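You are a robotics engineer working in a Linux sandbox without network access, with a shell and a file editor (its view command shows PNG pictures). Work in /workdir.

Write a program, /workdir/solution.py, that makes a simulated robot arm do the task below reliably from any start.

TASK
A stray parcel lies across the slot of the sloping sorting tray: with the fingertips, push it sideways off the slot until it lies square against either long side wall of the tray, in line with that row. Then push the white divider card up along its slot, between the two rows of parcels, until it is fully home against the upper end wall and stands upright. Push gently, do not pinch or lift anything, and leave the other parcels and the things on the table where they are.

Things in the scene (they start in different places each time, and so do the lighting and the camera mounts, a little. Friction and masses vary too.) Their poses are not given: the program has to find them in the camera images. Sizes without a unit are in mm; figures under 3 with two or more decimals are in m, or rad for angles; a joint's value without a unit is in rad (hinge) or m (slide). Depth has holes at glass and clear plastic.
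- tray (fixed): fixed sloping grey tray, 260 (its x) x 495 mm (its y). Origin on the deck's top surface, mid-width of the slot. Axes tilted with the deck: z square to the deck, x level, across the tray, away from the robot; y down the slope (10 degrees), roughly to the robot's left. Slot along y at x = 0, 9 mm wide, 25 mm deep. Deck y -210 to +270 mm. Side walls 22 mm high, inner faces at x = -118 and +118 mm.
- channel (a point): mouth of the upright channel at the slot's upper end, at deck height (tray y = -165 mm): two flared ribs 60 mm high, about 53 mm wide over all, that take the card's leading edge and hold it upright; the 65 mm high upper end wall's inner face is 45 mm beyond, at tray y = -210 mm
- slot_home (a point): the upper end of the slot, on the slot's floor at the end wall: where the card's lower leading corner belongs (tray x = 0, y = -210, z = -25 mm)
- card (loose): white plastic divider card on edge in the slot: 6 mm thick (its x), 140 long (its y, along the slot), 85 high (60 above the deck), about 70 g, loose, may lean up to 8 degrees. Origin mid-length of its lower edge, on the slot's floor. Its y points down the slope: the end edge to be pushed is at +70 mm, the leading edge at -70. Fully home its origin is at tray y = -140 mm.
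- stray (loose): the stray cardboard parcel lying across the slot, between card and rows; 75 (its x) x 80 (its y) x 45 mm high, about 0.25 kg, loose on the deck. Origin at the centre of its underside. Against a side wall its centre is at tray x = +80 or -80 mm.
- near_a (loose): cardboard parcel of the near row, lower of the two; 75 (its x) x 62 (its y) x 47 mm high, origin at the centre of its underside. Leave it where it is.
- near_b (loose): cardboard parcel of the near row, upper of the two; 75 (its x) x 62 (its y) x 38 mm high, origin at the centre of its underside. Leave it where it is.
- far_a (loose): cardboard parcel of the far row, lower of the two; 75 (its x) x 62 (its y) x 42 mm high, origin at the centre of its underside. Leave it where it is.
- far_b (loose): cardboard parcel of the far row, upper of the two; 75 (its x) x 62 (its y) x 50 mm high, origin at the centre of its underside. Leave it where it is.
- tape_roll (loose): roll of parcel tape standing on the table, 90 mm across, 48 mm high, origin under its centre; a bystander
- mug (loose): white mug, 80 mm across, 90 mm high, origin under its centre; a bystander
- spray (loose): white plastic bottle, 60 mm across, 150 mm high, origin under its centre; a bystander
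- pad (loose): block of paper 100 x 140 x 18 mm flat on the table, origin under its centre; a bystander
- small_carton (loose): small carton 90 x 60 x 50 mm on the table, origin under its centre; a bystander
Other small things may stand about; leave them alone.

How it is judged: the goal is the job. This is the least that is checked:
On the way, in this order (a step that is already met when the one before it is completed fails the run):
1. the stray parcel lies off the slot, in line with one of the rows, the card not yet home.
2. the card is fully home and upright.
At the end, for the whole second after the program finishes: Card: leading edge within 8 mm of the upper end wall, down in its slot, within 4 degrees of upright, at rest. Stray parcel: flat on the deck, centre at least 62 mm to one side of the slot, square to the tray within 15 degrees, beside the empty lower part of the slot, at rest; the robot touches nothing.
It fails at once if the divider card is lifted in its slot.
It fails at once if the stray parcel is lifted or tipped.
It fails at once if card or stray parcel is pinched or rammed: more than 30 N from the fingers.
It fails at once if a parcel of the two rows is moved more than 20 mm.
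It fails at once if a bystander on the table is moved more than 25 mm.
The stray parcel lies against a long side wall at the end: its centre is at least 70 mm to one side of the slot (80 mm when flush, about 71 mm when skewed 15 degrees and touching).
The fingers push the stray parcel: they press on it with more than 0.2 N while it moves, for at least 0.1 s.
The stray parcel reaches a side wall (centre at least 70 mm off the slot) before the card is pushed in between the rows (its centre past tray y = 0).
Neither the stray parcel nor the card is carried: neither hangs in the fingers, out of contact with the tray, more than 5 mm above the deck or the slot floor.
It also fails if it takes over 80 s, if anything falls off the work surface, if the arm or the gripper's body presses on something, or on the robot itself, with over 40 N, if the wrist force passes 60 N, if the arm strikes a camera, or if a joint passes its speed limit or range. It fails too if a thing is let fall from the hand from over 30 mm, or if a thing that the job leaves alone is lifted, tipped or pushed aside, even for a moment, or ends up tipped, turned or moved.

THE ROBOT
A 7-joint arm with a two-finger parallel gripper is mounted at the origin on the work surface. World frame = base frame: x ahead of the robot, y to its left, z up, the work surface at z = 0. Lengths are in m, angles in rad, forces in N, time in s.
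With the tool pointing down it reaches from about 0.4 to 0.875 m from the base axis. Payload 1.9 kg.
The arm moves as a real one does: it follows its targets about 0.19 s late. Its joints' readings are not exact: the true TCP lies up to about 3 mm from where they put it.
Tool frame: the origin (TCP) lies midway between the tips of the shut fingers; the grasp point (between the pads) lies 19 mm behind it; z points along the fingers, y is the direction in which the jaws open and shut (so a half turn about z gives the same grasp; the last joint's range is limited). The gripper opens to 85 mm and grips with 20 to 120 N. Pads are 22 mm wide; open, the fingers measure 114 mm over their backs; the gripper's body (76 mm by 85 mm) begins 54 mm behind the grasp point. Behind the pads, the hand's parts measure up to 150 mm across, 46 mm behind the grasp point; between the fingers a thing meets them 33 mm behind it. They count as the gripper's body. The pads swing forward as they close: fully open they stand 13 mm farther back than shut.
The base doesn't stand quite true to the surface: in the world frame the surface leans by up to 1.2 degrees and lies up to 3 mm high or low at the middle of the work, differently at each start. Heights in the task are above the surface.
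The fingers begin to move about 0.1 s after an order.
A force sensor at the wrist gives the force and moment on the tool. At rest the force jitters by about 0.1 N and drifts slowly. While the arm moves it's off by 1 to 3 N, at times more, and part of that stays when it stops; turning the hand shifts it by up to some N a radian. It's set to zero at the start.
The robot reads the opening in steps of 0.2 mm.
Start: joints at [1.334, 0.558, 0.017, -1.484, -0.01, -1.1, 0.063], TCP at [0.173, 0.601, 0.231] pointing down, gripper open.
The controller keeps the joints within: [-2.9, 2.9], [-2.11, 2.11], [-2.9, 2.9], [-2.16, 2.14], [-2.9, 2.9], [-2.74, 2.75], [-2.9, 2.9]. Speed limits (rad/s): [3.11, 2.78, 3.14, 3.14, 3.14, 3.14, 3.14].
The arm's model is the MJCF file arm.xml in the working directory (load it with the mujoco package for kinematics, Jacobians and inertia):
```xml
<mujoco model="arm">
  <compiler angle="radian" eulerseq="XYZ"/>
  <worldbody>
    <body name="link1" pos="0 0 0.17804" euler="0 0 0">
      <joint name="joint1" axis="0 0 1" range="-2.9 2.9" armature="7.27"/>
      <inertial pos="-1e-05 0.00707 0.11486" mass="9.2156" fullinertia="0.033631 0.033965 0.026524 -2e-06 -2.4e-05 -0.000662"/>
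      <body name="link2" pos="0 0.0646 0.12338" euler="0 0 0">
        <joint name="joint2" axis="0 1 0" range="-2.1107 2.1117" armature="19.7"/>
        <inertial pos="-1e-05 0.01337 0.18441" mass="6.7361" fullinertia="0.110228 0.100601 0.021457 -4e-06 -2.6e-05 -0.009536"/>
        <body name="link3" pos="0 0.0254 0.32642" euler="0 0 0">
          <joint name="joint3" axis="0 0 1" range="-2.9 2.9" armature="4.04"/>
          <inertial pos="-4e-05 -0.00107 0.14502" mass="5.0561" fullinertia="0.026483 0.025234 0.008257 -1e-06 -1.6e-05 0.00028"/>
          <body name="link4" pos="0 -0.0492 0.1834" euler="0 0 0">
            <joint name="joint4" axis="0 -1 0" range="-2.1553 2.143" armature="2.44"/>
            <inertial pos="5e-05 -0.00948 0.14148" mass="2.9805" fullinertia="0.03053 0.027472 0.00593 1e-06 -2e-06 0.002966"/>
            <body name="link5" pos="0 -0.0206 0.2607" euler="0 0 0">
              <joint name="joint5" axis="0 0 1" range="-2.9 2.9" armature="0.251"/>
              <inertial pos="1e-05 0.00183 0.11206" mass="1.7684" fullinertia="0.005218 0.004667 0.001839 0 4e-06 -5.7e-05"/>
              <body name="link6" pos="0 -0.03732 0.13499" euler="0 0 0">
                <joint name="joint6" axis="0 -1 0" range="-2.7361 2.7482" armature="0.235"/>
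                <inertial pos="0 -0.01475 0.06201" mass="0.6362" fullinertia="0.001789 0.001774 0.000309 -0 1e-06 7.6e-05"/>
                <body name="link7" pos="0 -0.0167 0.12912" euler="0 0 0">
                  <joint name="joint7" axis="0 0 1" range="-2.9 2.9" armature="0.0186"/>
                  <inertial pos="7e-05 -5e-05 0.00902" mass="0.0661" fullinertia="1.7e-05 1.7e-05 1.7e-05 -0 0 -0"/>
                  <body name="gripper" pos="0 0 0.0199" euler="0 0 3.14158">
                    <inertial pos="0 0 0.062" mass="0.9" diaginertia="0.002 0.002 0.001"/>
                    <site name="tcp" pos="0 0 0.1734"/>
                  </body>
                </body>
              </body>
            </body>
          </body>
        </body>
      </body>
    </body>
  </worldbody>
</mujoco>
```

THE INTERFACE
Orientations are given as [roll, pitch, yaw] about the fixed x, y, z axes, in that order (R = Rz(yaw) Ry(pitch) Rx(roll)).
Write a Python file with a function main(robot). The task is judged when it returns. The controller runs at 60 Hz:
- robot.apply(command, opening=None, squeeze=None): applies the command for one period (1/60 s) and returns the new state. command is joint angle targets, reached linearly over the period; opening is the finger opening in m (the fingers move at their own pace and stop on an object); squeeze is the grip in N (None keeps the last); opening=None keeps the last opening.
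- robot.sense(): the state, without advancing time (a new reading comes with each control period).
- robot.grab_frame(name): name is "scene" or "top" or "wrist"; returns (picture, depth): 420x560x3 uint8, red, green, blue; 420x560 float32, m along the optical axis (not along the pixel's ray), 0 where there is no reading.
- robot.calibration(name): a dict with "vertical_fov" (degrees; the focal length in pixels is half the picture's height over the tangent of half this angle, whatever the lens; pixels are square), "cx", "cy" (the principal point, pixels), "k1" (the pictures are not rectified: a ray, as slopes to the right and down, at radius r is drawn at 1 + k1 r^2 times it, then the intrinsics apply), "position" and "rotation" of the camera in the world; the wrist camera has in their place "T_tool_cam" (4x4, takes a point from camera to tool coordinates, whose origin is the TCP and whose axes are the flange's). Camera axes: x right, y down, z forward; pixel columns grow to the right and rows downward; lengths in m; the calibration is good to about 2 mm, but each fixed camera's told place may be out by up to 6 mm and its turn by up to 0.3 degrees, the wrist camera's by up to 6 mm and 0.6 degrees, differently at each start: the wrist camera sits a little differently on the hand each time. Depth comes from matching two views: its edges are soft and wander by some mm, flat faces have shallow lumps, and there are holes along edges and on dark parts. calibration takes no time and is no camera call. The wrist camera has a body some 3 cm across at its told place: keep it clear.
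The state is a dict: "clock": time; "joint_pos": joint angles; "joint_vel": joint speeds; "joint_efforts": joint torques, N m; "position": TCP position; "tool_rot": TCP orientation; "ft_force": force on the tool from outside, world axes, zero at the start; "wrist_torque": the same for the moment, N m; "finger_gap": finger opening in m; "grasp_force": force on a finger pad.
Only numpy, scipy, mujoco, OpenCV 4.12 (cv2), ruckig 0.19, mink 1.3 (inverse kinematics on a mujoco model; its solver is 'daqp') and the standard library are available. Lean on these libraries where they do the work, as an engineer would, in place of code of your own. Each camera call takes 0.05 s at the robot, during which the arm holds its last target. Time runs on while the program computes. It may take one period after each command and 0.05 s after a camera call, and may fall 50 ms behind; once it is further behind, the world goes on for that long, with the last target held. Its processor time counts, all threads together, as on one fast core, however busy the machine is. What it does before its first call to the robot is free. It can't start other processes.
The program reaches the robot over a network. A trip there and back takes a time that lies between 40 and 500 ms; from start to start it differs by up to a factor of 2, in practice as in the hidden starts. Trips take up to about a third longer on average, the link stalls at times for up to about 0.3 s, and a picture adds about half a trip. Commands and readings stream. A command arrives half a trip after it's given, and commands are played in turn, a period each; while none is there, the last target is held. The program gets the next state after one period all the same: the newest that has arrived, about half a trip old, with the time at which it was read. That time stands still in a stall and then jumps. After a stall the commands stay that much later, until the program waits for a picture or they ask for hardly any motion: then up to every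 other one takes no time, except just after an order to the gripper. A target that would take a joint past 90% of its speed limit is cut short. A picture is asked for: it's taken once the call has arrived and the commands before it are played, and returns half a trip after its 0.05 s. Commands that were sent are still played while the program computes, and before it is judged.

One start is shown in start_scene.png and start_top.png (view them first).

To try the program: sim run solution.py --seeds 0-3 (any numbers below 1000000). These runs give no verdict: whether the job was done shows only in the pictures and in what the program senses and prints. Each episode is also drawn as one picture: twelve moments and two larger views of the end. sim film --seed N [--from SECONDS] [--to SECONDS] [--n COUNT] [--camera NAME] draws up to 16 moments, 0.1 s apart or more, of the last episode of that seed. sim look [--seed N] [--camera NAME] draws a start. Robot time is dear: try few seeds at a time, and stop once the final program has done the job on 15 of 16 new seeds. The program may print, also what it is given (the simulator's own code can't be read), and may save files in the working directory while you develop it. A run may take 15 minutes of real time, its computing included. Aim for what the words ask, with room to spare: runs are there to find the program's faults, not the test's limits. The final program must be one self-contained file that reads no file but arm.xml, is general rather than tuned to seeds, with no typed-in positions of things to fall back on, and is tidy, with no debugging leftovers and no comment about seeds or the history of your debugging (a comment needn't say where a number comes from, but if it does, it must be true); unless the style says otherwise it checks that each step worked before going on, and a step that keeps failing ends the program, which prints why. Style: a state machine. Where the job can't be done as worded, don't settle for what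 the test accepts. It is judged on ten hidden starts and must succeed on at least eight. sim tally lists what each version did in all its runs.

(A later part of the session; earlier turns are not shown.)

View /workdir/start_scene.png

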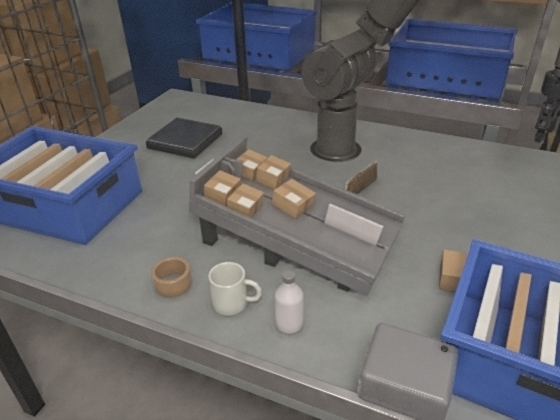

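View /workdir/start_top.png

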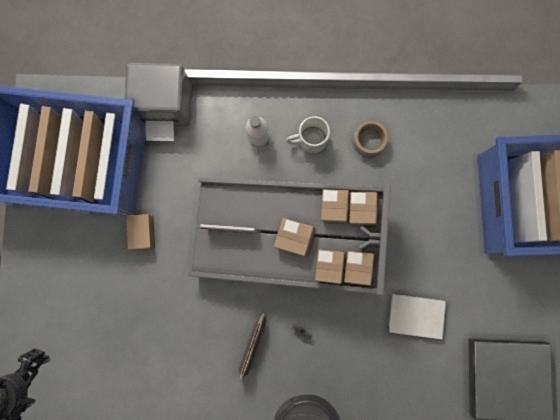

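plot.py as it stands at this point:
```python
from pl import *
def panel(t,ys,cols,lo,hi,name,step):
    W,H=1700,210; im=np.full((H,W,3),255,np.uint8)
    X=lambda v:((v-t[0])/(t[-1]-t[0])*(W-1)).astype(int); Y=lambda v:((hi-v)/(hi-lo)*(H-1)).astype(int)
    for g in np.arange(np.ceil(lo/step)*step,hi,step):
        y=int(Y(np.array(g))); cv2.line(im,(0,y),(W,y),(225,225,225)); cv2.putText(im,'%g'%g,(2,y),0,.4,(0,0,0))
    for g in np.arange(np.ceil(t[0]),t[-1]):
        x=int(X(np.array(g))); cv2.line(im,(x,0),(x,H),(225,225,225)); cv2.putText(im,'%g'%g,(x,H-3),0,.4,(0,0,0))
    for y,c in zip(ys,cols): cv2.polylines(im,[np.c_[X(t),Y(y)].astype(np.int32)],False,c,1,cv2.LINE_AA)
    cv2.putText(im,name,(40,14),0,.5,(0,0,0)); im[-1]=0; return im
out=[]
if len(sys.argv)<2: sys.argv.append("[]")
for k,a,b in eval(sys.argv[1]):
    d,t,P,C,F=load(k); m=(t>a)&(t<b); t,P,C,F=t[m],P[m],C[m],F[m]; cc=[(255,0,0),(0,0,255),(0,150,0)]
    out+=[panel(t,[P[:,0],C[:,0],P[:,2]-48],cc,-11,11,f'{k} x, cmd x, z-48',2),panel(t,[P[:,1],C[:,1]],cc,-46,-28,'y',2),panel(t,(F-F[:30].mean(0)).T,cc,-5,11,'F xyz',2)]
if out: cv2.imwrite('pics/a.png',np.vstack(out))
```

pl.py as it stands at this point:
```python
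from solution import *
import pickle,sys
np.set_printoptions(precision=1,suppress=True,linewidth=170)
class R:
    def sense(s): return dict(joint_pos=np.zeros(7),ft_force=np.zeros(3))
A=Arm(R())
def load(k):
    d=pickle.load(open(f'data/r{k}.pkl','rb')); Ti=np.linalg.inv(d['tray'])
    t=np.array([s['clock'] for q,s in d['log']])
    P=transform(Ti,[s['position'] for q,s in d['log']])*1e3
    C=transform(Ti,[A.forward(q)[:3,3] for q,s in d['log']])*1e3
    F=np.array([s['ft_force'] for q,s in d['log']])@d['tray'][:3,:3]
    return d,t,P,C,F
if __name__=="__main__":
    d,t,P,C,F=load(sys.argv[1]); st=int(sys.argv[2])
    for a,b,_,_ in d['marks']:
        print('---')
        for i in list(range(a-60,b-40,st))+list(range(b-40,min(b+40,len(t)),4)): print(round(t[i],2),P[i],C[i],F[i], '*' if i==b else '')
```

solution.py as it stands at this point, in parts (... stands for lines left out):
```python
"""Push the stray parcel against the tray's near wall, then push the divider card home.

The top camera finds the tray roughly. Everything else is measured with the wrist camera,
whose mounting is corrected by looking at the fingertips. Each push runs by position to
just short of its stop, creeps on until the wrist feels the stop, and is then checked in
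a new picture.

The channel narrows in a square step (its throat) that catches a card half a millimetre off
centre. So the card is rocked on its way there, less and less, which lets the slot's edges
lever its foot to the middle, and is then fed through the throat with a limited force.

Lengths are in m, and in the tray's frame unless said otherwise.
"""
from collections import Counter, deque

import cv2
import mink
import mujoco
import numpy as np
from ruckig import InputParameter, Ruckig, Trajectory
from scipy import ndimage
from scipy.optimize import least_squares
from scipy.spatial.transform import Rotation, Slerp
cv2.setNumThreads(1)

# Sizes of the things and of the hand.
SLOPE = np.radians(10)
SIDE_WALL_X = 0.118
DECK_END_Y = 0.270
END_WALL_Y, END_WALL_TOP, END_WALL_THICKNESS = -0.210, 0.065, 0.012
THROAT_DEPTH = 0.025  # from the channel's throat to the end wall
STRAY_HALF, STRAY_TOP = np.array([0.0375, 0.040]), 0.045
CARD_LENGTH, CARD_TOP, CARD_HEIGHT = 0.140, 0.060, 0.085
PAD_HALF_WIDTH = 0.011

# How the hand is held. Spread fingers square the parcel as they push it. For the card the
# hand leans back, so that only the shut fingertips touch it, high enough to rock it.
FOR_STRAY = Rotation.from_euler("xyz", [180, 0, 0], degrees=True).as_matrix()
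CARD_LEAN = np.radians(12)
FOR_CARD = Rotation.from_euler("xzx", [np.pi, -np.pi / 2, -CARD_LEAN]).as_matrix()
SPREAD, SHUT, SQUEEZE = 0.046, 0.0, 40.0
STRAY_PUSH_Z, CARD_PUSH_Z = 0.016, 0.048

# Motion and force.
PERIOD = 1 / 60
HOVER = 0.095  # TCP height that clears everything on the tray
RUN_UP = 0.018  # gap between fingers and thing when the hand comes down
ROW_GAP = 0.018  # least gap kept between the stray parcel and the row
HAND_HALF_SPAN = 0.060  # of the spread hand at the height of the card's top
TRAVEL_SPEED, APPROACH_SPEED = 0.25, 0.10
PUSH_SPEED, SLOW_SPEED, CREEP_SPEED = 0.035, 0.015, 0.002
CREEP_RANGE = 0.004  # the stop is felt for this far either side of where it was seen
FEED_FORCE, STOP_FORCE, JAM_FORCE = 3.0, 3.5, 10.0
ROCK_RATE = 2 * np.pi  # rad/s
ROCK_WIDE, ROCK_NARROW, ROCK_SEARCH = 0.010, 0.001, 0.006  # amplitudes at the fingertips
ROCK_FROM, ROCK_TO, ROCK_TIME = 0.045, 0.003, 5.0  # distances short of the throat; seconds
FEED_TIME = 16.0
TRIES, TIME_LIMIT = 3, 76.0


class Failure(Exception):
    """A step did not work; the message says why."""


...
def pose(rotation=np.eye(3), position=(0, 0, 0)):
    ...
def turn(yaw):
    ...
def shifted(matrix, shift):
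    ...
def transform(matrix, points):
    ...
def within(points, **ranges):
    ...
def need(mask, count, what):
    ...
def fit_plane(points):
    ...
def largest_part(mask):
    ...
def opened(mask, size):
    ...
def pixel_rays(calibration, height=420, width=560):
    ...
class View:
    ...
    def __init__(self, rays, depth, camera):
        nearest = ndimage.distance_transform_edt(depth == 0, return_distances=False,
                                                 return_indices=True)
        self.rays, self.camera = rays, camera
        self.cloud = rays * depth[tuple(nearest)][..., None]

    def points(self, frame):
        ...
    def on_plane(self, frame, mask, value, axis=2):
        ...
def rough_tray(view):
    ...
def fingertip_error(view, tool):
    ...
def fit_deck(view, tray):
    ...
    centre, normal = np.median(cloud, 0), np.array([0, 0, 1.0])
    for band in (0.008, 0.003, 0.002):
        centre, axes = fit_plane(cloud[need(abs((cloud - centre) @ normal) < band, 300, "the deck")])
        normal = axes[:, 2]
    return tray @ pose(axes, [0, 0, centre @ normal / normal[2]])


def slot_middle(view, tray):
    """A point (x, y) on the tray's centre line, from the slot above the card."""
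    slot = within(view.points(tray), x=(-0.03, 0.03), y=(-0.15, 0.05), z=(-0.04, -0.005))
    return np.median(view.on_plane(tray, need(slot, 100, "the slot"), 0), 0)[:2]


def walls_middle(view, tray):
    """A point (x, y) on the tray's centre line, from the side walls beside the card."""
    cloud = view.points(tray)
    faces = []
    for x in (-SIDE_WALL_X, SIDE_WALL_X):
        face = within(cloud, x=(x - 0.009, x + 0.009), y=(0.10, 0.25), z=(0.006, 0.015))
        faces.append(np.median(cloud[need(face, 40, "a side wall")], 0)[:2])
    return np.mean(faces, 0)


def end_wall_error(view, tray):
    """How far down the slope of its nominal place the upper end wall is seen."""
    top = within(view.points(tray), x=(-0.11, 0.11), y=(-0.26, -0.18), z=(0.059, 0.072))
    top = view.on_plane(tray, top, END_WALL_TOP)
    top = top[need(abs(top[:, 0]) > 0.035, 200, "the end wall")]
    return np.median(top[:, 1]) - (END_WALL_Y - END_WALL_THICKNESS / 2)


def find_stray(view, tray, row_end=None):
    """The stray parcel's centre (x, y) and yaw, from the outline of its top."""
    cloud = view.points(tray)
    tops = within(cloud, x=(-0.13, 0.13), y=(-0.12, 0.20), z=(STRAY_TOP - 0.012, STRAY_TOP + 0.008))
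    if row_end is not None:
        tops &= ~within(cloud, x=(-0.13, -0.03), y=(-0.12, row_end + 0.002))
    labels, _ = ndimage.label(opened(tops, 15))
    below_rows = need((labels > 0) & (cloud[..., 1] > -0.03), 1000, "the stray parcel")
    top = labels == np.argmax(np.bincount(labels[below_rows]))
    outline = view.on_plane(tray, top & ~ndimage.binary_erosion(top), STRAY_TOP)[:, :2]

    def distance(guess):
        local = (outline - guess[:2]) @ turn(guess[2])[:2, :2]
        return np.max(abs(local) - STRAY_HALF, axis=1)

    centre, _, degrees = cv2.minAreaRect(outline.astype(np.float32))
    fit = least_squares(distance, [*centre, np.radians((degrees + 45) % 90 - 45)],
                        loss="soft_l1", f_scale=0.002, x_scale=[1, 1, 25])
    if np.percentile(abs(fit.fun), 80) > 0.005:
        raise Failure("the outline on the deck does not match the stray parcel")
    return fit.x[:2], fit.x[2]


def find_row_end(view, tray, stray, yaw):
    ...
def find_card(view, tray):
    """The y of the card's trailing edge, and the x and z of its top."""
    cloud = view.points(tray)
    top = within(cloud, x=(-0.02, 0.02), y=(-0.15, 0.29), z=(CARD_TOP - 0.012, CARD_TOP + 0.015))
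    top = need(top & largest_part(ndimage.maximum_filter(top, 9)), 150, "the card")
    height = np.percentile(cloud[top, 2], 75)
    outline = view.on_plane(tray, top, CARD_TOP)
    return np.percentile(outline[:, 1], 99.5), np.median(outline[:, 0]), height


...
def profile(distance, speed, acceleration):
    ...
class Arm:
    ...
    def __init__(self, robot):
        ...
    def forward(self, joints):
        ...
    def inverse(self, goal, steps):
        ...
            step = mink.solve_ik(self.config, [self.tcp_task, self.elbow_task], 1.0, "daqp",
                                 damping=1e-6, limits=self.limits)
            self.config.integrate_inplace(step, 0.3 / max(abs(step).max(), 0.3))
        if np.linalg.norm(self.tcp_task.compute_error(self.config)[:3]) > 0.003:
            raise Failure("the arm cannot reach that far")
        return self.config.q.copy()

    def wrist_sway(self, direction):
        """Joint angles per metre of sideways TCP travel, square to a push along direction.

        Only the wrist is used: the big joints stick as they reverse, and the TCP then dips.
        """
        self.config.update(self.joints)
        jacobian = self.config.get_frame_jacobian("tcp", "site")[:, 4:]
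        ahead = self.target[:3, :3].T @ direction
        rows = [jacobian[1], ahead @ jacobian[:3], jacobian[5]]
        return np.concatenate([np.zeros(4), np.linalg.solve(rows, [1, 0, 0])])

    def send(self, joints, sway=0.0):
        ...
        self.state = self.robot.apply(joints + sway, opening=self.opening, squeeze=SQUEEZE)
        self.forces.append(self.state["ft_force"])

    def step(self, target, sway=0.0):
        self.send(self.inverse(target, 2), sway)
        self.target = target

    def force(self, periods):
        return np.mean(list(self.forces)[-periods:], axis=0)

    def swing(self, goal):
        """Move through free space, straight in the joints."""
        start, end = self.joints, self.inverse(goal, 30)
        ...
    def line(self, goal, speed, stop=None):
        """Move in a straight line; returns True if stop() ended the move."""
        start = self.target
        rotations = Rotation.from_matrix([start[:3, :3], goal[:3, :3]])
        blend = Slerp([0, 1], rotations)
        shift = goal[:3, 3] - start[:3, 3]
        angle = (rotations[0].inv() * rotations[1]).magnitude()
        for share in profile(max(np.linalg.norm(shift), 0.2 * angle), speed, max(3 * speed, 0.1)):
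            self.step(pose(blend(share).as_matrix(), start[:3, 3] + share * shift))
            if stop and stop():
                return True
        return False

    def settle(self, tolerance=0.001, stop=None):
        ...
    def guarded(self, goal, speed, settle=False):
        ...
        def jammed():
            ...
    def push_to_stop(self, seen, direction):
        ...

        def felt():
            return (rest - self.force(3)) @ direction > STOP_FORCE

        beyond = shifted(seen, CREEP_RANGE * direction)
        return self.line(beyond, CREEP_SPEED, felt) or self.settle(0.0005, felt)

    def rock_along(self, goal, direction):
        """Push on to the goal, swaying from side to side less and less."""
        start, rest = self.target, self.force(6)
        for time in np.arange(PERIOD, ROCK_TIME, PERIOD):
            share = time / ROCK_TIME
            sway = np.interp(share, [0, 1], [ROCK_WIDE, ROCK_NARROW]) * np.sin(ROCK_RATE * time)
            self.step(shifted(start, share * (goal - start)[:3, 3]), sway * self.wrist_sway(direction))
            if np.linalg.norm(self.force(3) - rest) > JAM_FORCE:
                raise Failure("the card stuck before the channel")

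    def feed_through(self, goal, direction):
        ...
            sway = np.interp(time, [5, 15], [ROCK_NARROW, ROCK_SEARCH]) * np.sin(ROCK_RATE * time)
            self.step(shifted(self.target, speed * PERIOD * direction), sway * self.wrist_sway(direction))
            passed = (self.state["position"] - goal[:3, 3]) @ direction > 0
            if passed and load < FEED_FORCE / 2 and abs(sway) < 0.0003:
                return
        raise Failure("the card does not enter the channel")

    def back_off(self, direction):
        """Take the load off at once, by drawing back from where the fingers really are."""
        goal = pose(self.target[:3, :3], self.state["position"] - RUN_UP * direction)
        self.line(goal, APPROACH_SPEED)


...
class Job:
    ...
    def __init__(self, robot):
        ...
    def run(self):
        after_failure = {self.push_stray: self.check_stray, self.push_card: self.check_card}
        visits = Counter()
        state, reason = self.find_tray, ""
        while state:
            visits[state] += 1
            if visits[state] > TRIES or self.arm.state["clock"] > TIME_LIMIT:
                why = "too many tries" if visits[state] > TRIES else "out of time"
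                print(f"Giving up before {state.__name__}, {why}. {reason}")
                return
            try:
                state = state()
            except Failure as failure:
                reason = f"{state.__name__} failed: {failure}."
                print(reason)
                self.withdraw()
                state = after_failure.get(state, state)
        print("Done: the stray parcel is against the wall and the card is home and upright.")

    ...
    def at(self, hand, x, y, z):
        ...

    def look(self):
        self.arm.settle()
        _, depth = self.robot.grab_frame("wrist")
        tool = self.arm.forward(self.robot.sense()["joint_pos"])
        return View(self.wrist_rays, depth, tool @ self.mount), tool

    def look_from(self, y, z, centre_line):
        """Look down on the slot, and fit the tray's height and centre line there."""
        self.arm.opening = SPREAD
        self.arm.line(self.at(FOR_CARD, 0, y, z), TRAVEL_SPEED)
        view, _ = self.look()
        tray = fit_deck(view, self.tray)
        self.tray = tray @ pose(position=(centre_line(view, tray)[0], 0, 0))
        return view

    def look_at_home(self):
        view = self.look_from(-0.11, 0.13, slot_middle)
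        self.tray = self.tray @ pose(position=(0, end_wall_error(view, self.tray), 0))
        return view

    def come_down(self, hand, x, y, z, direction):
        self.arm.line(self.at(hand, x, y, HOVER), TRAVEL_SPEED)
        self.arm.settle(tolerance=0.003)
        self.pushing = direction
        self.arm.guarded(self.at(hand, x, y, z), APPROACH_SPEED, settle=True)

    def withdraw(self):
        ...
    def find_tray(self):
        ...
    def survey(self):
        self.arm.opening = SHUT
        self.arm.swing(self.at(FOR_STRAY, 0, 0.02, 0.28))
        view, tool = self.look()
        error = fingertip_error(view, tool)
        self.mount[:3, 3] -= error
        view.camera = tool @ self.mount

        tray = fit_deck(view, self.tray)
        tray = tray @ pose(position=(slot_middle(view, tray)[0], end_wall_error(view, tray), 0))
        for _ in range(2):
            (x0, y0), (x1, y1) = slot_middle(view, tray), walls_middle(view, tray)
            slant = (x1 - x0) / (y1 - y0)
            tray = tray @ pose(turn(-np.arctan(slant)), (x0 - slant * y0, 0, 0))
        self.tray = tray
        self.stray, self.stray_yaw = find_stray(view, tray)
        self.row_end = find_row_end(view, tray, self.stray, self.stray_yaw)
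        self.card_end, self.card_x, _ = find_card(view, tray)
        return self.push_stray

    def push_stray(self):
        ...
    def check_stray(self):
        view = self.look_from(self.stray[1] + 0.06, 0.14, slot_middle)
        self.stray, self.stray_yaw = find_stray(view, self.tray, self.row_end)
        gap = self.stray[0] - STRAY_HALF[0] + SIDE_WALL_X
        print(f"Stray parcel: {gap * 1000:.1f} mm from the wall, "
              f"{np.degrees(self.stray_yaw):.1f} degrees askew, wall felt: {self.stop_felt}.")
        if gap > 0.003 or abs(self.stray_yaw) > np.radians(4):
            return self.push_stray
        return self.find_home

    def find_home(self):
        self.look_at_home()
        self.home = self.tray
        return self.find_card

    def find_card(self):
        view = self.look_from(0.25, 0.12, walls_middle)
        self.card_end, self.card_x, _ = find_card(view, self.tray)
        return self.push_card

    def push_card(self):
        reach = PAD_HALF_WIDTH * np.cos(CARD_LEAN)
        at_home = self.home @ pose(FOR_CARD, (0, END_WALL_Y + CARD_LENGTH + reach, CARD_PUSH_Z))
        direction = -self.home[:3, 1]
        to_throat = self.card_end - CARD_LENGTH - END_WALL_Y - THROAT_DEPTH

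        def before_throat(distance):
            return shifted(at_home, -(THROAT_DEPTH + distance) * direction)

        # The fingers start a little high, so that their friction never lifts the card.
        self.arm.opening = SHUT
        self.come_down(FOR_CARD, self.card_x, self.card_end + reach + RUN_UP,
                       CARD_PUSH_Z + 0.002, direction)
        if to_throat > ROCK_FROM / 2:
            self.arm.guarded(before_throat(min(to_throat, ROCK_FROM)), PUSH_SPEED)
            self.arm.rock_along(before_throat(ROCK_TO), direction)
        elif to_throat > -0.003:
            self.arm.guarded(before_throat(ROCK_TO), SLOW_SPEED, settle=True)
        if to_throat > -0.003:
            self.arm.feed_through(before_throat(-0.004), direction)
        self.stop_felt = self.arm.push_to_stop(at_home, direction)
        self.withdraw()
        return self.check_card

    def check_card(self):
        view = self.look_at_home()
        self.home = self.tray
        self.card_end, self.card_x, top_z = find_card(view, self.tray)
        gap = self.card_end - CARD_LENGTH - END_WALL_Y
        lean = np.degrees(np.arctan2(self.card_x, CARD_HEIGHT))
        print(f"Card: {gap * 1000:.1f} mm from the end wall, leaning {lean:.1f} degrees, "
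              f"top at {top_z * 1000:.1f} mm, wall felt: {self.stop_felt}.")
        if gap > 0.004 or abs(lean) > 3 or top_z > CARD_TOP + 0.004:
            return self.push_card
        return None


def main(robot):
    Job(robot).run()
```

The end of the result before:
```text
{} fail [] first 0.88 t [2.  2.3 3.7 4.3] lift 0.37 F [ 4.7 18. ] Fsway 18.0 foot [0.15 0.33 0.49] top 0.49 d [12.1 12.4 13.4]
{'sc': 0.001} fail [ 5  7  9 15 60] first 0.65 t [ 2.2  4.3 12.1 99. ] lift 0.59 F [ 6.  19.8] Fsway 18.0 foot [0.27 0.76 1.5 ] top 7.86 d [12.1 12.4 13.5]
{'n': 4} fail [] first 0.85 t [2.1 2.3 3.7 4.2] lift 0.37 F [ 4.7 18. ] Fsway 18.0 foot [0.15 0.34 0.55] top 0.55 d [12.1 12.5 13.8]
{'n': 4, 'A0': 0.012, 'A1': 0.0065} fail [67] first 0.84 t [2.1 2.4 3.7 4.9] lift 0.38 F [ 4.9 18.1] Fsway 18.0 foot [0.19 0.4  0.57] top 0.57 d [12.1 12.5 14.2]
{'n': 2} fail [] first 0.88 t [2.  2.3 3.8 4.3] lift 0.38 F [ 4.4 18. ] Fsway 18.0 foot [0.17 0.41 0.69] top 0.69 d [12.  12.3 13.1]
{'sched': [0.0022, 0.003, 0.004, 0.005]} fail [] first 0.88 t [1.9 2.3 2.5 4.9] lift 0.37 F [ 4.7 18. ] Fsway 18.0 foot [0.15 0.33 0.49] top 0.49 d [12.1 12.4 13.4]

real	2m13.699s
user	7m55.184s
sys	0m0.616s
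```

```bash
cd /workdir; python - <<'E'
s=open('solution.py').read()
def rep(a,b):
    global s
    assert s.count(a)==1,a
    s=s.replace(a,b)
def between(a,b,new):
    global s
    i=s.index(a); j=s.index(b,i); s=s[:i]+new+s[j:]
between("The channel narrows","Lengths are in m",'''The channel narrows in a square step (its throat) that catches a card half a millimetre off
centre. So the card is halted short of it and nudged from side to side, less and less,
between the loosely open fingertips: the slot's edges then lever its foot to the middle.
After that it is fed through the throat with a limited force.

''')
rep("SPREAD, SHUT, SQUEEZE = 0.046, 0.0, 40.0\n","SPREAD, ASTRIDE, LOOSE, SHUT = 0.046, 0.028, 0.012, 0.0  # finger openings\nSQUEEZE = 20.0\n")
rep("so that only the shut fingertips touch it, high enough to rock it.","so that only the fingertips touch it, near its top.")
rep("STRAY_PUSH_Z, CARD_PUSH_Z = 0.016, 0.048\n","STRAY_PUSH_Z, CARD_PUSH_Z = 0.016, 0.048\nCARD_REACH = PAD_HALF_WIDTH * np.cos(CARD_LEAN)  # from the TCP to the edge that pushes\n")
between("PUSH_SPEED, SLOW_SPEED","TRIES, TIME",'''PUSH_SPEED, SLOW_SPEED, FEED_SPEED, CREEP_SPEED = 0.035, 0.015, 0.003, 0.002
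CREEP_RANGE = 0.004  # the stop is felt for this far either side of where it was seen
FEED_FORCE, STOP_FORCE, JAM_FORCE = 2.5, 3.5, 10.0
HALT_SHORT = 0.012  # of the throat, where the flared ribs still leave the card room to lean
OVERLAP = 0.014  # of pads and card while the fingers are astride it
SWAY_CYCLE = 1.0  # s
CENTRING_SWAY, SWAY_FADE = 0.0115, 0.004  # includes the play of the fingers and of the wrist
FREEING_SWAYS = (0.0022, 0.003, 0.004, 0.005)
''')
between("def slot_middle","def walls_middle",'''def slot_middle(view, tray):
    """A point (x, y) on the tray's centre line, from the parts of the slot in plain sight."""
    cloud = view.points(tray)
    slot = within(cloud, x=(-0.03, 0.03), y=(-0.15, 0.22), z=(-0.04, -0.005))
    slot &= ~ndimage.maximum_filter(cloud[..., 2] > 0.02, 15)
    points = view.on_plane(tray, need(slot, 100, "the slot"), 0)
    return points[abs(points[:, 0] - np.median(points[:, 0])) < 0.008, :2].mean(0)


''')
between("    def wrist_sway","    def force(self",'''    def send(self, joints):
        self.state = self.robot.apply(joints, opening=self.opening, squeeze=SQUEEZE)
        self.joints = joints
        self.forces.append(self.state["ft_force"])

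''')
rep('''            self.step(pose(blend(share).as_matrix(), start[:3, 3] + share * shift))
''','''            target = pose(blend(share).as_matrix(), start[:3, 3] + share * shift)
            self.send(self.inverse(target, 2))
            self.target = target
''')
rep("maxlen=60","maxlen=6")
between("    def rock_along","    def back_off",'''    def sway(self, direction, first, last, cycles):
        """Sway the fingertips sideways to a push along direction, the amplitude changing evenly.

        Only the wrist moves: the big joints stick as they reverse, and the TCP then dips.
        """
        centre = self.joints
        self.config.update(centre)
        jacobian = self.config.get_frame_jacobian("tcp", "site")[:, 4:]
        sideways, spin = jacobian[1], jacobian[5]
        ahead = direction @ self.target[:3, :3] @ jacobian[:3]
        per_metre = np.append(np.zeros(4), np.linalg.solve([sideways, ahead, spin], [1, 0, 0]))
        for share in np.linspace(0, 1, round(cycles * SWAY_CYCLE / PERIOD) + 1):
            amplitude = first + share * (last - first)
            self.send(centre + per_metre * amplitude * np.sin(2 * np.pi * cycles * share))
        for _ in range(round(0.4 / PERIOD)):
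            self.send(centre)

    def feed(self, goal, direction):
        """Creep to the goal. What catches is rocked, and then let go so that it can stand up."""
        rest = self.force(6)

        def caught():
            return (rest - self.force(3)) @ direction > FEED_FORCE

        sways = iter(FREEING_SWAYS)
        while self.line(goal, FEED_SPEED, caught):
            amplitude = next(sways, None)
            if amplitude is None:
                raise Failure("the card does not enter the channel")
            snag = pose(self.target[:3, :3], self.state["position"])
            short = (goal - snag)[:3, 3] @ direction
            self.sway(direction, amplitude, amplitude, 1)
            if caught():
                self.line(shifted(goal, -(short + 0.009) * direction), PUSH_SPEED)
                self.line(shifted(goal, -(short + 0.002) * direction), SLOW_SPEED)
                self.settle()
                rest = self.force(6)

''')
rep("        after_failure = {self.push_stray: self.check_stray, self.push_card: self.check_card}\n",'''        after_failure = dict.fromkeys((self.reach_card, self.push_card, self.centre_card,
                                       self.feed_card, self.seat_card), self.find_card)
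        after_failure[self.push_stray] = self.check_stray
''')
between("    def look_from","    def come_down",'''    def refit(self, centre_line):
        """Take a picture, and fit the tray's height and centre line where it shows them."""
        view, _ = self.look()
        tray = fit_deck(view, self.tray)
        self.tray = tray @ pose(position=(centre_line(view, tray)[0], 0, 0))
        return view

    def look_from(self, y, z, centre_line):
        self.arm.opening = SPREAD
        self.arm.line(self.at(FOR_CARD, 0, y, z), TRAVEL_SPEED)
        return self.refit(centre_line)

    def look_at_home(self):
        view = self.look_from(-0.11, 0.13, slot_middle)
        self.tray = self.tray @ pose(position=(0, end_wall_error(view, self.tray), 0))
        self.home = self.tray
        return view

    def touching(self, card_end):
        """The pose in which the fingertips touch a trailing edge at this y."""
        return self.at(FOR_CARD, 0, card_end + CARD_REACH, CARD_PUSH_Z)

''')
rep("THROAT_DEPTH = 0.025  # from the channel's throat to the end wall\n","")
rep("PAD_HALF_WIDTH = 0.011\n","CARD_END_HOME = END_WALL_Y + CARD_LENGTH  # y of the trailing edge when the card is home\nCARD_END_THROAT = CARD_END_HOME + 0.025  # and when its leading edge is at the throat\nPAD_HALF_WIDTH = 0.011\n")
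between("    def find_home","        gap = self.card_end",'''    def find_home(self):
        self.look_at_home()
        return self.find_card

    def find_card(self):
        centre_line = walls_middle if self.card_end > 0.15 else slot_middle
        view = self.look_from(self.card_end + 0.02, 0.12, centre_line)
        self.card_end, self.card_x, _ = find_card(view, self.tray)
        return self.reach_card

    def reach_card(self):
        # The fingers start a little high, so that their friction never lifts the card.
        self.arm.opening = SHUT
        self.come_down(FOR_CARD, self.card_x, self.card_end + CARD_REACH + RUN_UP,
                       CARD_PUSH_Z + 0.002, -self.home[:3, 1])
        self.tray = self.home
        if self.card_end > CARD_END_THROAT + HALT_SHORT + 0.004:
            return self.push_card
        return self.centre_card if self.card_end > CARD_END_THROAT - 0.004 else self.seat_card

    def push_card(self):
        try:
            self.arm.guarded(self.touching(CARD_END_THROAT + HALT_SHORT), PUSH_SPEED)
        finally:
            self.card_end = transform(np.linalg.inv(self.tray), self.arm.target[:3, 3])[1] - CARD_REACH
        self.arm.line(self.touching(self.card_end + 0.008), PUSH_SPEED)
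        return self.centre_card

    def centre_card(self):
        self.arm.opening = ASTRIDE
        self.card_end, _, _ = find_card(self.refit(slot_middle), self.tray)
        room = self.card_end - CARD_END_THROAT
        if room < -0.004:
            raise Failure("the card is further in than expected")
        self.arm.guarded(self.touching(self.card_end - OVERLAP), PUSH_SPEED)
        self.arm.opening = LOOSE
        self.arm.settle(0.0007)
        first = CENTRING_SWAY - np.interp(room, [0, 0.008], [0.003, 0])
        self.arm.sway(self.pushing, first, first - SWAY_FADE, 3)
        self.arm.line(self.touching(self.card_end + 0.012), PUSH_SPEED)
        view, _ = self.look()
        self.card_end, self.card_x, _ = find_card(view, self.tray)
        print(f"Card: {self.card_x * 1000:.1f} mm off centre before the channel.")
        return self.centre_card if abs(self.card_x) > 0.002 else self.feed_card

    def feed_card(self):
        self.arm.opening = SHUT
        start = max(self.card_end, CARD_END_THROAT) + 0.003
        self.arm.guarded(self.touching(start), SLOW_SPEED, settle=True)
        self.arm.guarded(self.touching(CARD_END_THROAT + 0.003), SLOW_SPEED / 2)
        self.arm.feed(self.touching(CARD_END_THROAT - 0.005), self.pushing)
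        return self.seat_card

    def seat_card(self):
        self.stop_felt = self.arm.push_to_stop(self.touching(CARD_END_HOME), self.pushing)
        self.withdraw()
        return self.check_card

    def check_card(self):
        self.card_end, self.card_x, top_z = find_card(self.look_at_home(), self.tray)
''')
rep("gap = self.card_end - CARD_LENGTH - END_WALL_Y","gap = self.card_end - CARD_END_HOME")
rep("            return self.push_card\n        return None","            return self.reach_card\n        return None")
rep("z=(CARD_TOP - 0.012, CARD_TOP + 0.015))","z=(CARD_TOP - 0.012, CARD_TOP + 0.015))\n    top &= ~view.hand")
rep("        self.cloud = rays * depth[tuple(nearest)][..., None]\n","        self.cloud = rays * depth[tuple(nearest)][..., None]\n        self.hand = np.zeros(depth.shape, bool)  # pixels that may show the fingers\n")
rep('''        return View(self.wrist_rays, depth, tool @ self.mount), tool
''','''        view = View(self.wrist_rays, depth, tool @ self.mount)
        view.hand = within(view.points(tool), x=(-0.1, PAD_HALF_WIDTH + 0.006), z=(-0.2, 0.008))
        return view, tool
''')
open('solution.py','w').write(s)
w=open('wrap.txt').read()
i=w.index("    of=Arm.feed_through"); j=w.index("    os_=Job.survey")
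w=w[:i]+"""    of=Arm.feed
    def f(self,g,d):
        t=self.state['clock']; i=len(r.log)
        try: of(self,g,d)
        finally:
            F=np.array([s['ft_force'] for q,s in r.log[i-6:]])@d
            print('  feed from %.1f took %.1f, peak %.1f'%(t,self.state['clock']-t,(F[:6].mean()-F).max()))
    Arm.feed=f
"""+w[j:]
open('wrap.txt','w').write(w)
E
cat solution.py wrap.txt > dev.py; sim run dev.py --seeds 0-1
```

```text
seed 0: ran (59.99 s, 0.26 s of it while the program computed)
  peaks (forces smoothed over 0.04 s; joint_speed as a share of its limit): {'wrist_N': 7.44, 'joint_speed': 0.45}
  printed:
      stray [2. 6.] -19 card 229 1.2 tray [ 0.541 -0.027  0.096]
      stop at 0.9 mm past seen, t=15.3
    Stray parcel: 1.6 mm from the wall, 0.3 degrees askew, wall felt: True.
    Card: 0.3 mm off centre before the channel.
      feed from 47.6 took 2.8, peak 0.5
      stop at 0.4 mm past seen, t=55.0
    Card: -1.4 mm from the end wall, leaning 0.7 degrees, top at 59.8 mm, wall felt: True.
    Done: the stray parcel is against the wall and the card is home and upright.
    key 420218 tip [-2.1  1.8 -5.1] stray [-0.078867    0.00498006] row -0.06742167945365558
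seed 1: ran (56.88 s, 0.19 s of it while the program computed)
  peaks (forces smoothed over 0.04 s; joint_speed as a share of its limit): {'wrist_N': 7.17, 'joint_speed': 0.48}
  printed:
      stray [-21.   1.] 13 card 228 1.5 tray [ 0.551 -0.036  0.094]
      stop at 0.6 mm past seen, t=13.7
    Stray parcel: 1.6 mm from the wall, 0.0 degrees askew, wall felt: True.
    Card: -0.4 mm off centre before the channel.
      feed from 45.4 took 2.8, peak 0.4
      stop at 0.5 mm past seen, t=52.5
    Card: -2.0 mm from the end wall, leaning -0.5 degrees, top at 59.9 mm, wall felt: True.
    Done: the stray parcel is against the wall and the card is home and upright.
    key 423716 tip [-1.3 -4.5 -4.7] stray [-0.07894891  0.00850326] row -0.06866630109954971
seed 0 drawn, picture: /workdir/pics/film_16_0.png
seed 1 drawn, picture: /workdir/pics/film_16_1.png
2 run
```

```bash
cd /workdir; cat > v8.py <<'E'
from plot import panel
from pl import *
out=[]
for k in (420218,423716):
    d,t,P,C,F=load(k); fr=d['frames']; print([round(s['clock'],1) for n,f,s in fr])
    out.append(cv2.resize(np.hstack([fr[i][1][0][...,::-1] for i in (2,5,6,7)]),(1700,319)))
    m=(t>fr[5][2]['clock']-3); t,P,C,F=t[m],P[m],C[m],F[m]; cc=[(255,0,0),(0,0,255),(0,150,0)]
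    out+=[panel(t,[P[:,0],C[:,0],P[:,2]-48],cc,-12,12,f'{k} x, cmd x, z-48',2),panel(t,(F-F[:30].mean(0)).T,cc,-5,11,'F xyz',2)]
cv2.imwrite('pics/a.png',np.vstack(out))
E
python v8.py
```

View /workdir/pics/a.png

```text
[0.2, 3.0, 19.3, 21.2, 24.7, 37.5, 44.2, 58.5]
[0.1, 2.9, 17.7, 19.6, 22.2, 34.8, 41.8, 55.4]
```

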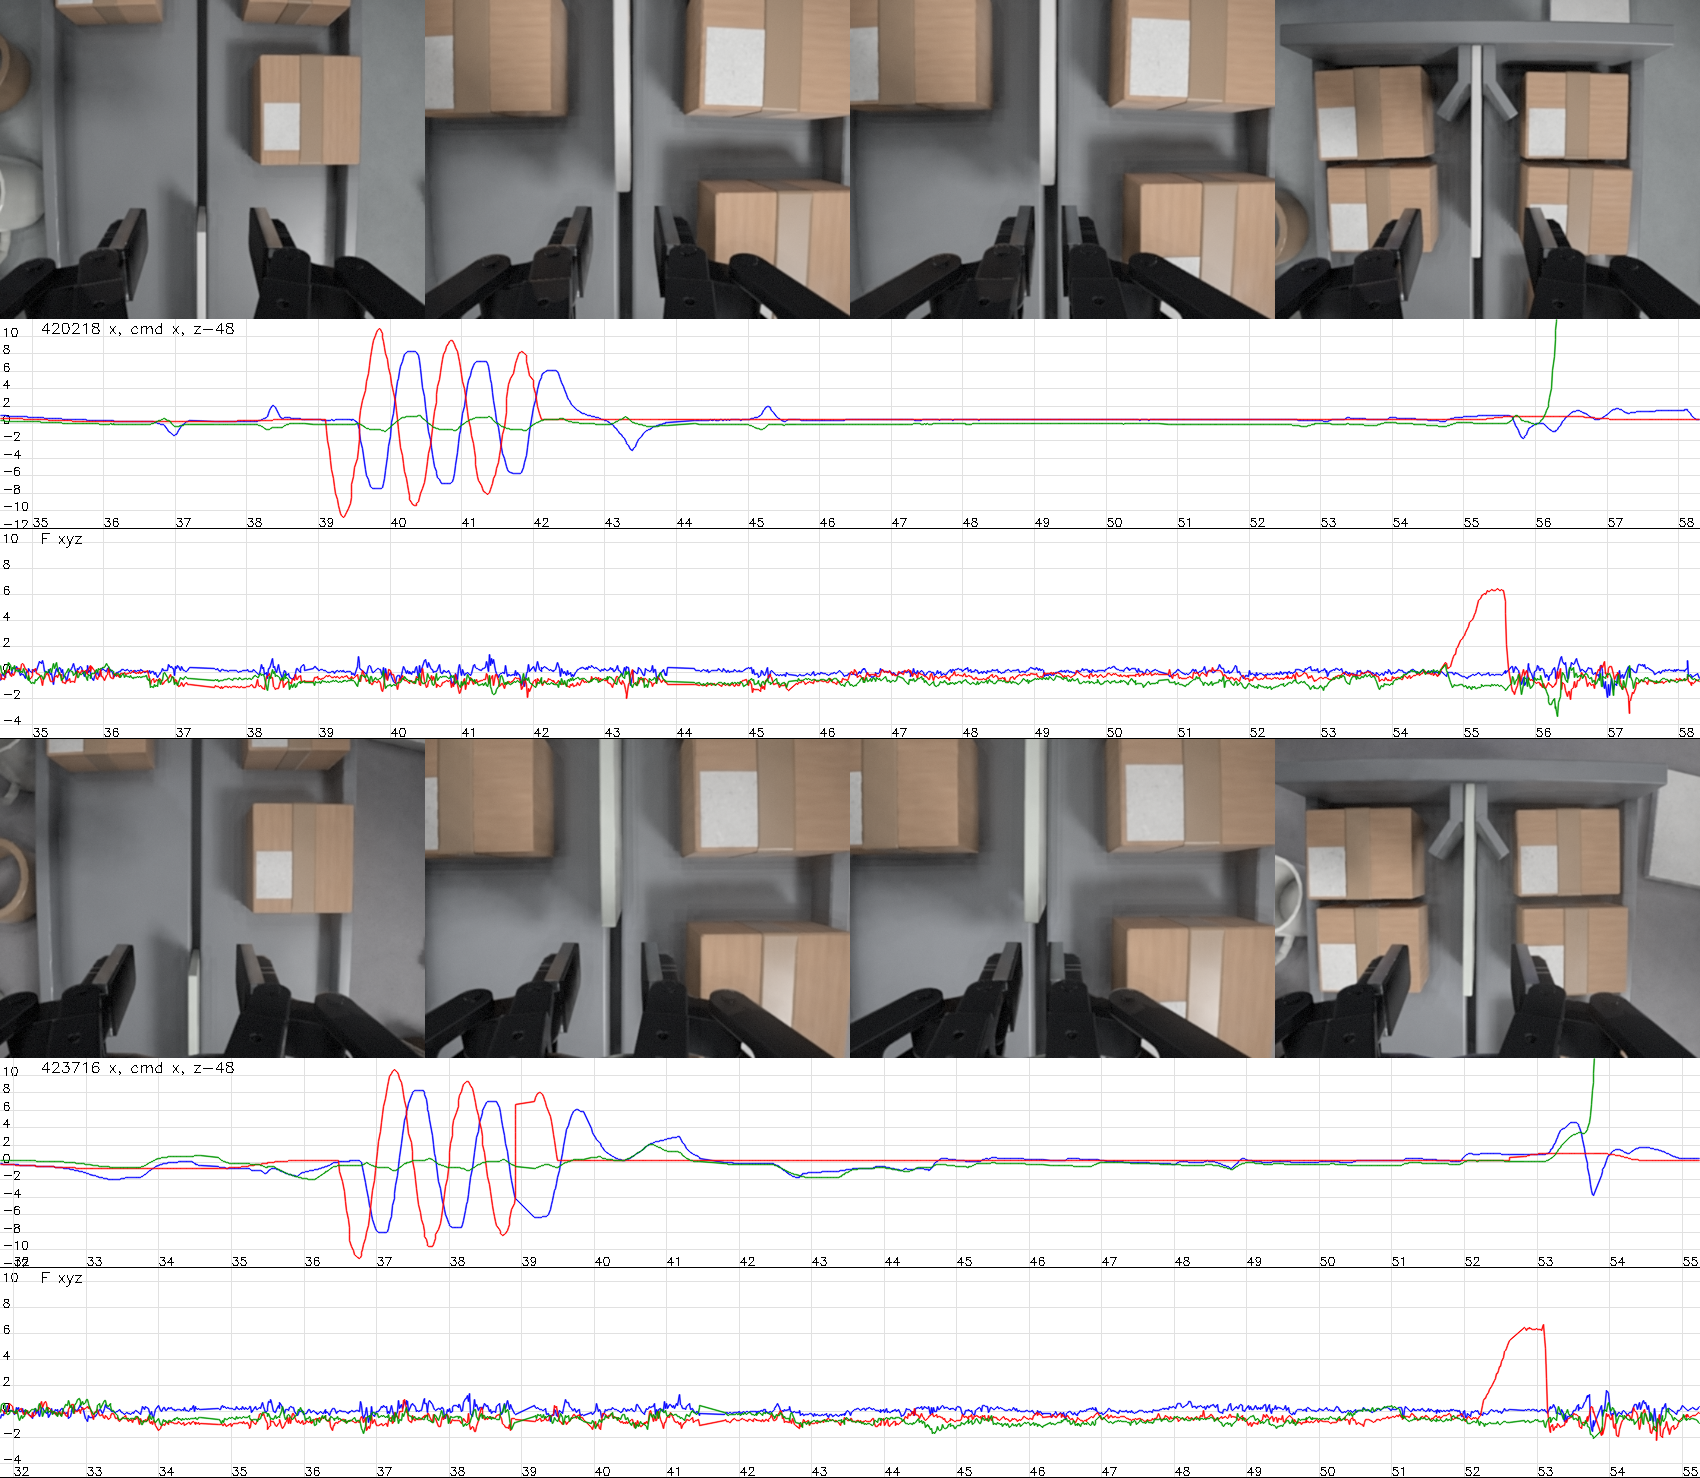

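```bash
cd /workdir; cat > t5.py <<'E'
import solution as S
from pl import *
src=open('solution.py').read()
for lo in ('0.012','0.008','0.005'):
  ns={}; exec(src.replace('STRAY_TOP - 0.012','STRAY_TOP - '+lo),ns)
  for k in (420218,423716):
    d,t,P,C,F=load(k); n,(im,dep),s=d['frames'][2]
    V=View(pixel_rays(d['cal']),dep,A.forward(s['joint_pos'])@d['mount'])
    T=fit_deck(V,d['tray']); T=T@pose(position=(slot_middle(V,T)[0],0,0))
    c,y=ns['find_stray'](V,T,-.07); print(lo,k,c*1e3,np.degrees(y))
E
python t5.py
python - <<'E'
s=open('solution.py').read()
def rep(a,b):
    global s
    assert s.count(a)==1,a
    s=s.replace(a,b)
rep("0.0115, 0.004  #","0.0124, 0.0048  #")
rep("STRAY_TOP - 0.012","STRAY_TOP - 0.007")
rep("TRAVEL_SPEED, APPROACH_SPEED = 0.25, 0.10","TRAVEL_SPEED, APPROACH_SPEED, SLIDE_SPEED = 0.25, 0.10, 0.05")
rep("CARD_END_THROAT + HALT_SHORT), PUSH_SPEED)","CARD_END_THROAT + HALT_SHORT), SLIDE_SPEED)")
rep('''{why}. {reason}")
''','''{why}. {reason}")
                self.withdraw()
''')
rep('''        if gap > 0.003 or abs(self.stray_yaw) > np.radians(4):
''','''        if gap > (0.004 if self.stop_felt else 0.002) or abs(self.stray_yaw) > np.radians(4):
''')
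open('solution.py','w').write(s)
E
cat solution.py wrap.txt > dev.py; sim run dev.py --seeds 2-7
```

```text
0.012 420218 [-78.9  10.1] 0.3372636328815873
0.012 423716 [-78.9  12.2] 0.0455555533223413
0.008 420218 [-79.   10.1] 0.3959899879305602
0.008 423716 [-79.   12.3] 0.1687774865071655
0.005 420218 [-79.1  10.1] 0.27511549081875597
0.005 423716 [-79.1  12.3] 0.2554611432206079
seed 2: ran (57.51 s, 0.28 s of it while the program computed)
  peaks (forces smoothed over 0.04 s; joint_speed as a share of its limit): {'wrist_N': 7.86, 'joint_speed': 0.47}
  printed:
      stray [-14.  -5.] -15 card 227 1.3 tray [0.556 0.037 0.094]
      stop at 1.6 mm past seen, t=15.2
    Stray parcel: 1.6 mm from the wall, -0.5 degrees askew, wall felt: True.
    Card: -0.5 mm off centre before the channel.
      feed from 45.9 took 2.8, peak 0.5
      stop at 0.2 mm past seen, t=53.2
    Card: -1.3 mm from the end wall, leaning -0.9 degrees, top at 59.6 mm, wall felt: True.
    Done: the stray parcel is against the wall and the card is home and upright.
    key 407866 tip [-3.2  0.4 -3.6] stray [-7.88507615e-02  8.45079071e-05] row -0.06517617883459832
seed 3: ran (56.96 s, 0.25 s of it while the program computed)
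  peaks (forces smoothed over 0.04 s; joint_speed as a share of its limit): {'wrist_N': 7.26, 'joint_speed': 0.49}
  printed:
      stray [10. -6.] 0 card 215 1.4 tray [ 0.504 -0.031  0.092]
      stop at 0.4 mm past seen, t=15.1
    Stray parcel: 1.3 mm from the wall, -0.1 degrees askew, wall felt: True.
    Card: 0.0 mm off centre before the channel.
      feed from 45.2 took 2.8, peak 0.4
      stop at 0.9 mm past seen, t=52.7
    Card: -1.2 mm from the end wall, leaning -0.3 degrees, top at 59.8 mm, wall felt: True.
    Done: the stray parcel is against the wall and the card is home and upright.
    key 399888 tip [ 1.6 -0.  -5.4] stray [-0.07919542 -0.00517663] row -0.06490987519002045
seed 4: ran (54.87 s, 0.28 s of it while the program computed)
  peaks (forces smoothed over 0.04 s; joint_speed as a share of its limit): {'wrist_N': 6.95, 'joint_speed': 0.45}
  printed:
      stray [1. 6.] -3 card 216 1.8 tray [0.557 0.005 0.098]
      stop at 0.0 mm past seen, t=14.6
    Stray parcel: 1.1 mm from the wall, 0.1 degrees askew, wall felt: True.
    Card: -0.3 mm off centre before the channel.
      feed from 43.3 took 2.8, peak 0.6
      stop at 0.5 mm past seen, t=50.5
    Card: -2.6 mm from the end wall, leaning 0.3 degrees, top at 59.8 mm, wall felt: True.
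    Done: the stray parcel is against the wall and the card is home and upright.
    key 419798 tip [ 2.2 -0.2  1.3] stray [-0.0793759   0.00607659] row -0.06475265514104239
seed 5: ran (56.34 s, 0.27 s of it while the program computed)
  peaks (forces smoothed over 0.04 s; joint_speed as a share of its limit): {'wrist_N': 8.55, 'joint_speed': 0.45}
  printed:
      stray [-19.   5.] -12 card 213 1.9 tray [0.55  0.036 0.094]
      stop at 0.9 mm past seen, t=14.8
    Stray parcel: 1.5 mm from the wall, -0.2 degrees askew, wall felt: True.
    Card: -0.1 mm off centre before the channel.
      feed from 44.2 took 2.8, peak 0.6
      stop at 0.6 mm past seen, t=51.7
    Card: -2.5 mm from the end wall, leaning -0.3 degrees, top at 59.5 mm, wall felt: True.
    Done: the stray parcel is against the wall and the card is home and upright.
    key 413628 tip [ 5.6  1.  -2.2] stray [-0.07899879  0.00674008] row -0.06605701226188428
seed 6: ran (57.52 s, 0.23 s of it while the program computed)
  peaks (forces smoothed over 0.04 s; joint_speed as a share of its limit): {'wrist_N': 7.78, 'joint_speed': 0.46}
  printed:
      stray [ 7. -5.] 14 card 222 1.3 tray [ 0.535 -0.019  0.098]
      stop at 0.2 mm past seen, t=15.5
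    Stray parcel: 1.3 mm from the wall, 0.0 degrees askew, wall felt: True.
    Card: -0.1 mm off centre before the channel.
      feed from 45.5 took 2.8, peak 0.2
      stop at 0.8 mm past seen, t=53.1
    Card: -0.8 mm from the end wall, leaning 0.1 degrees, top at 59.8 mm, wall felt: True.
    Done: the stray parcel is against the wall and the card is home and upright.
    key 459138 tip [ 1.1  1.3 -7.8] stray [-0.07918735  0.00328546] row -0.06420982252850053
seed 7: ran (54.52 s, 0.26 s of it while the program computed)
  peaks (forces smoothed over 0.04 s; joint_speed as a share of its limit): {'wrist_N': 7.32, 'joint_speed': 0.45}
  printed:
      stray [13. -1.] -8 card 230 1.0 tray [0.537 0.044 0.095]
      stop at -0.6 mm past seen, t=14.7
    Stray parcel: 1.2 mm from the wall, 0.3 degrees askew, wall felt: True.
    Card: -0.0 mm off centre before the channel.
      feed from 43.2 took 2.8, peak 0.4
      stop at 0.5 mm past seen, t=50.3
    Card: -1.7 mm from the end wall, leaning 0.3 degrees, top at 60.0 mm, wall felt: True.
    Done: the stray parcel is against the wall and the card is home and upright.
    key 387991 tip [ 0.9 -2.2 -5.4] stray [-0.0793411   0.00256303] row -0.06568507530253272
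seed 2 drawn, picture: /workdir/pics/film_22_2.png
seed 3 drawn, picture: /workdir/pics/film_22_3.png
seed 4 drawn, picture: /workdir/pics/film_22_4.png
seed 5 drawn, picture: /workdir/pics/film_22_5.png
seed 6 drawn, picture: /workdir/pics/film_22_6.png
seed 7 drawn, picture: /workdir/pics/film_22_7.png
6 run
```

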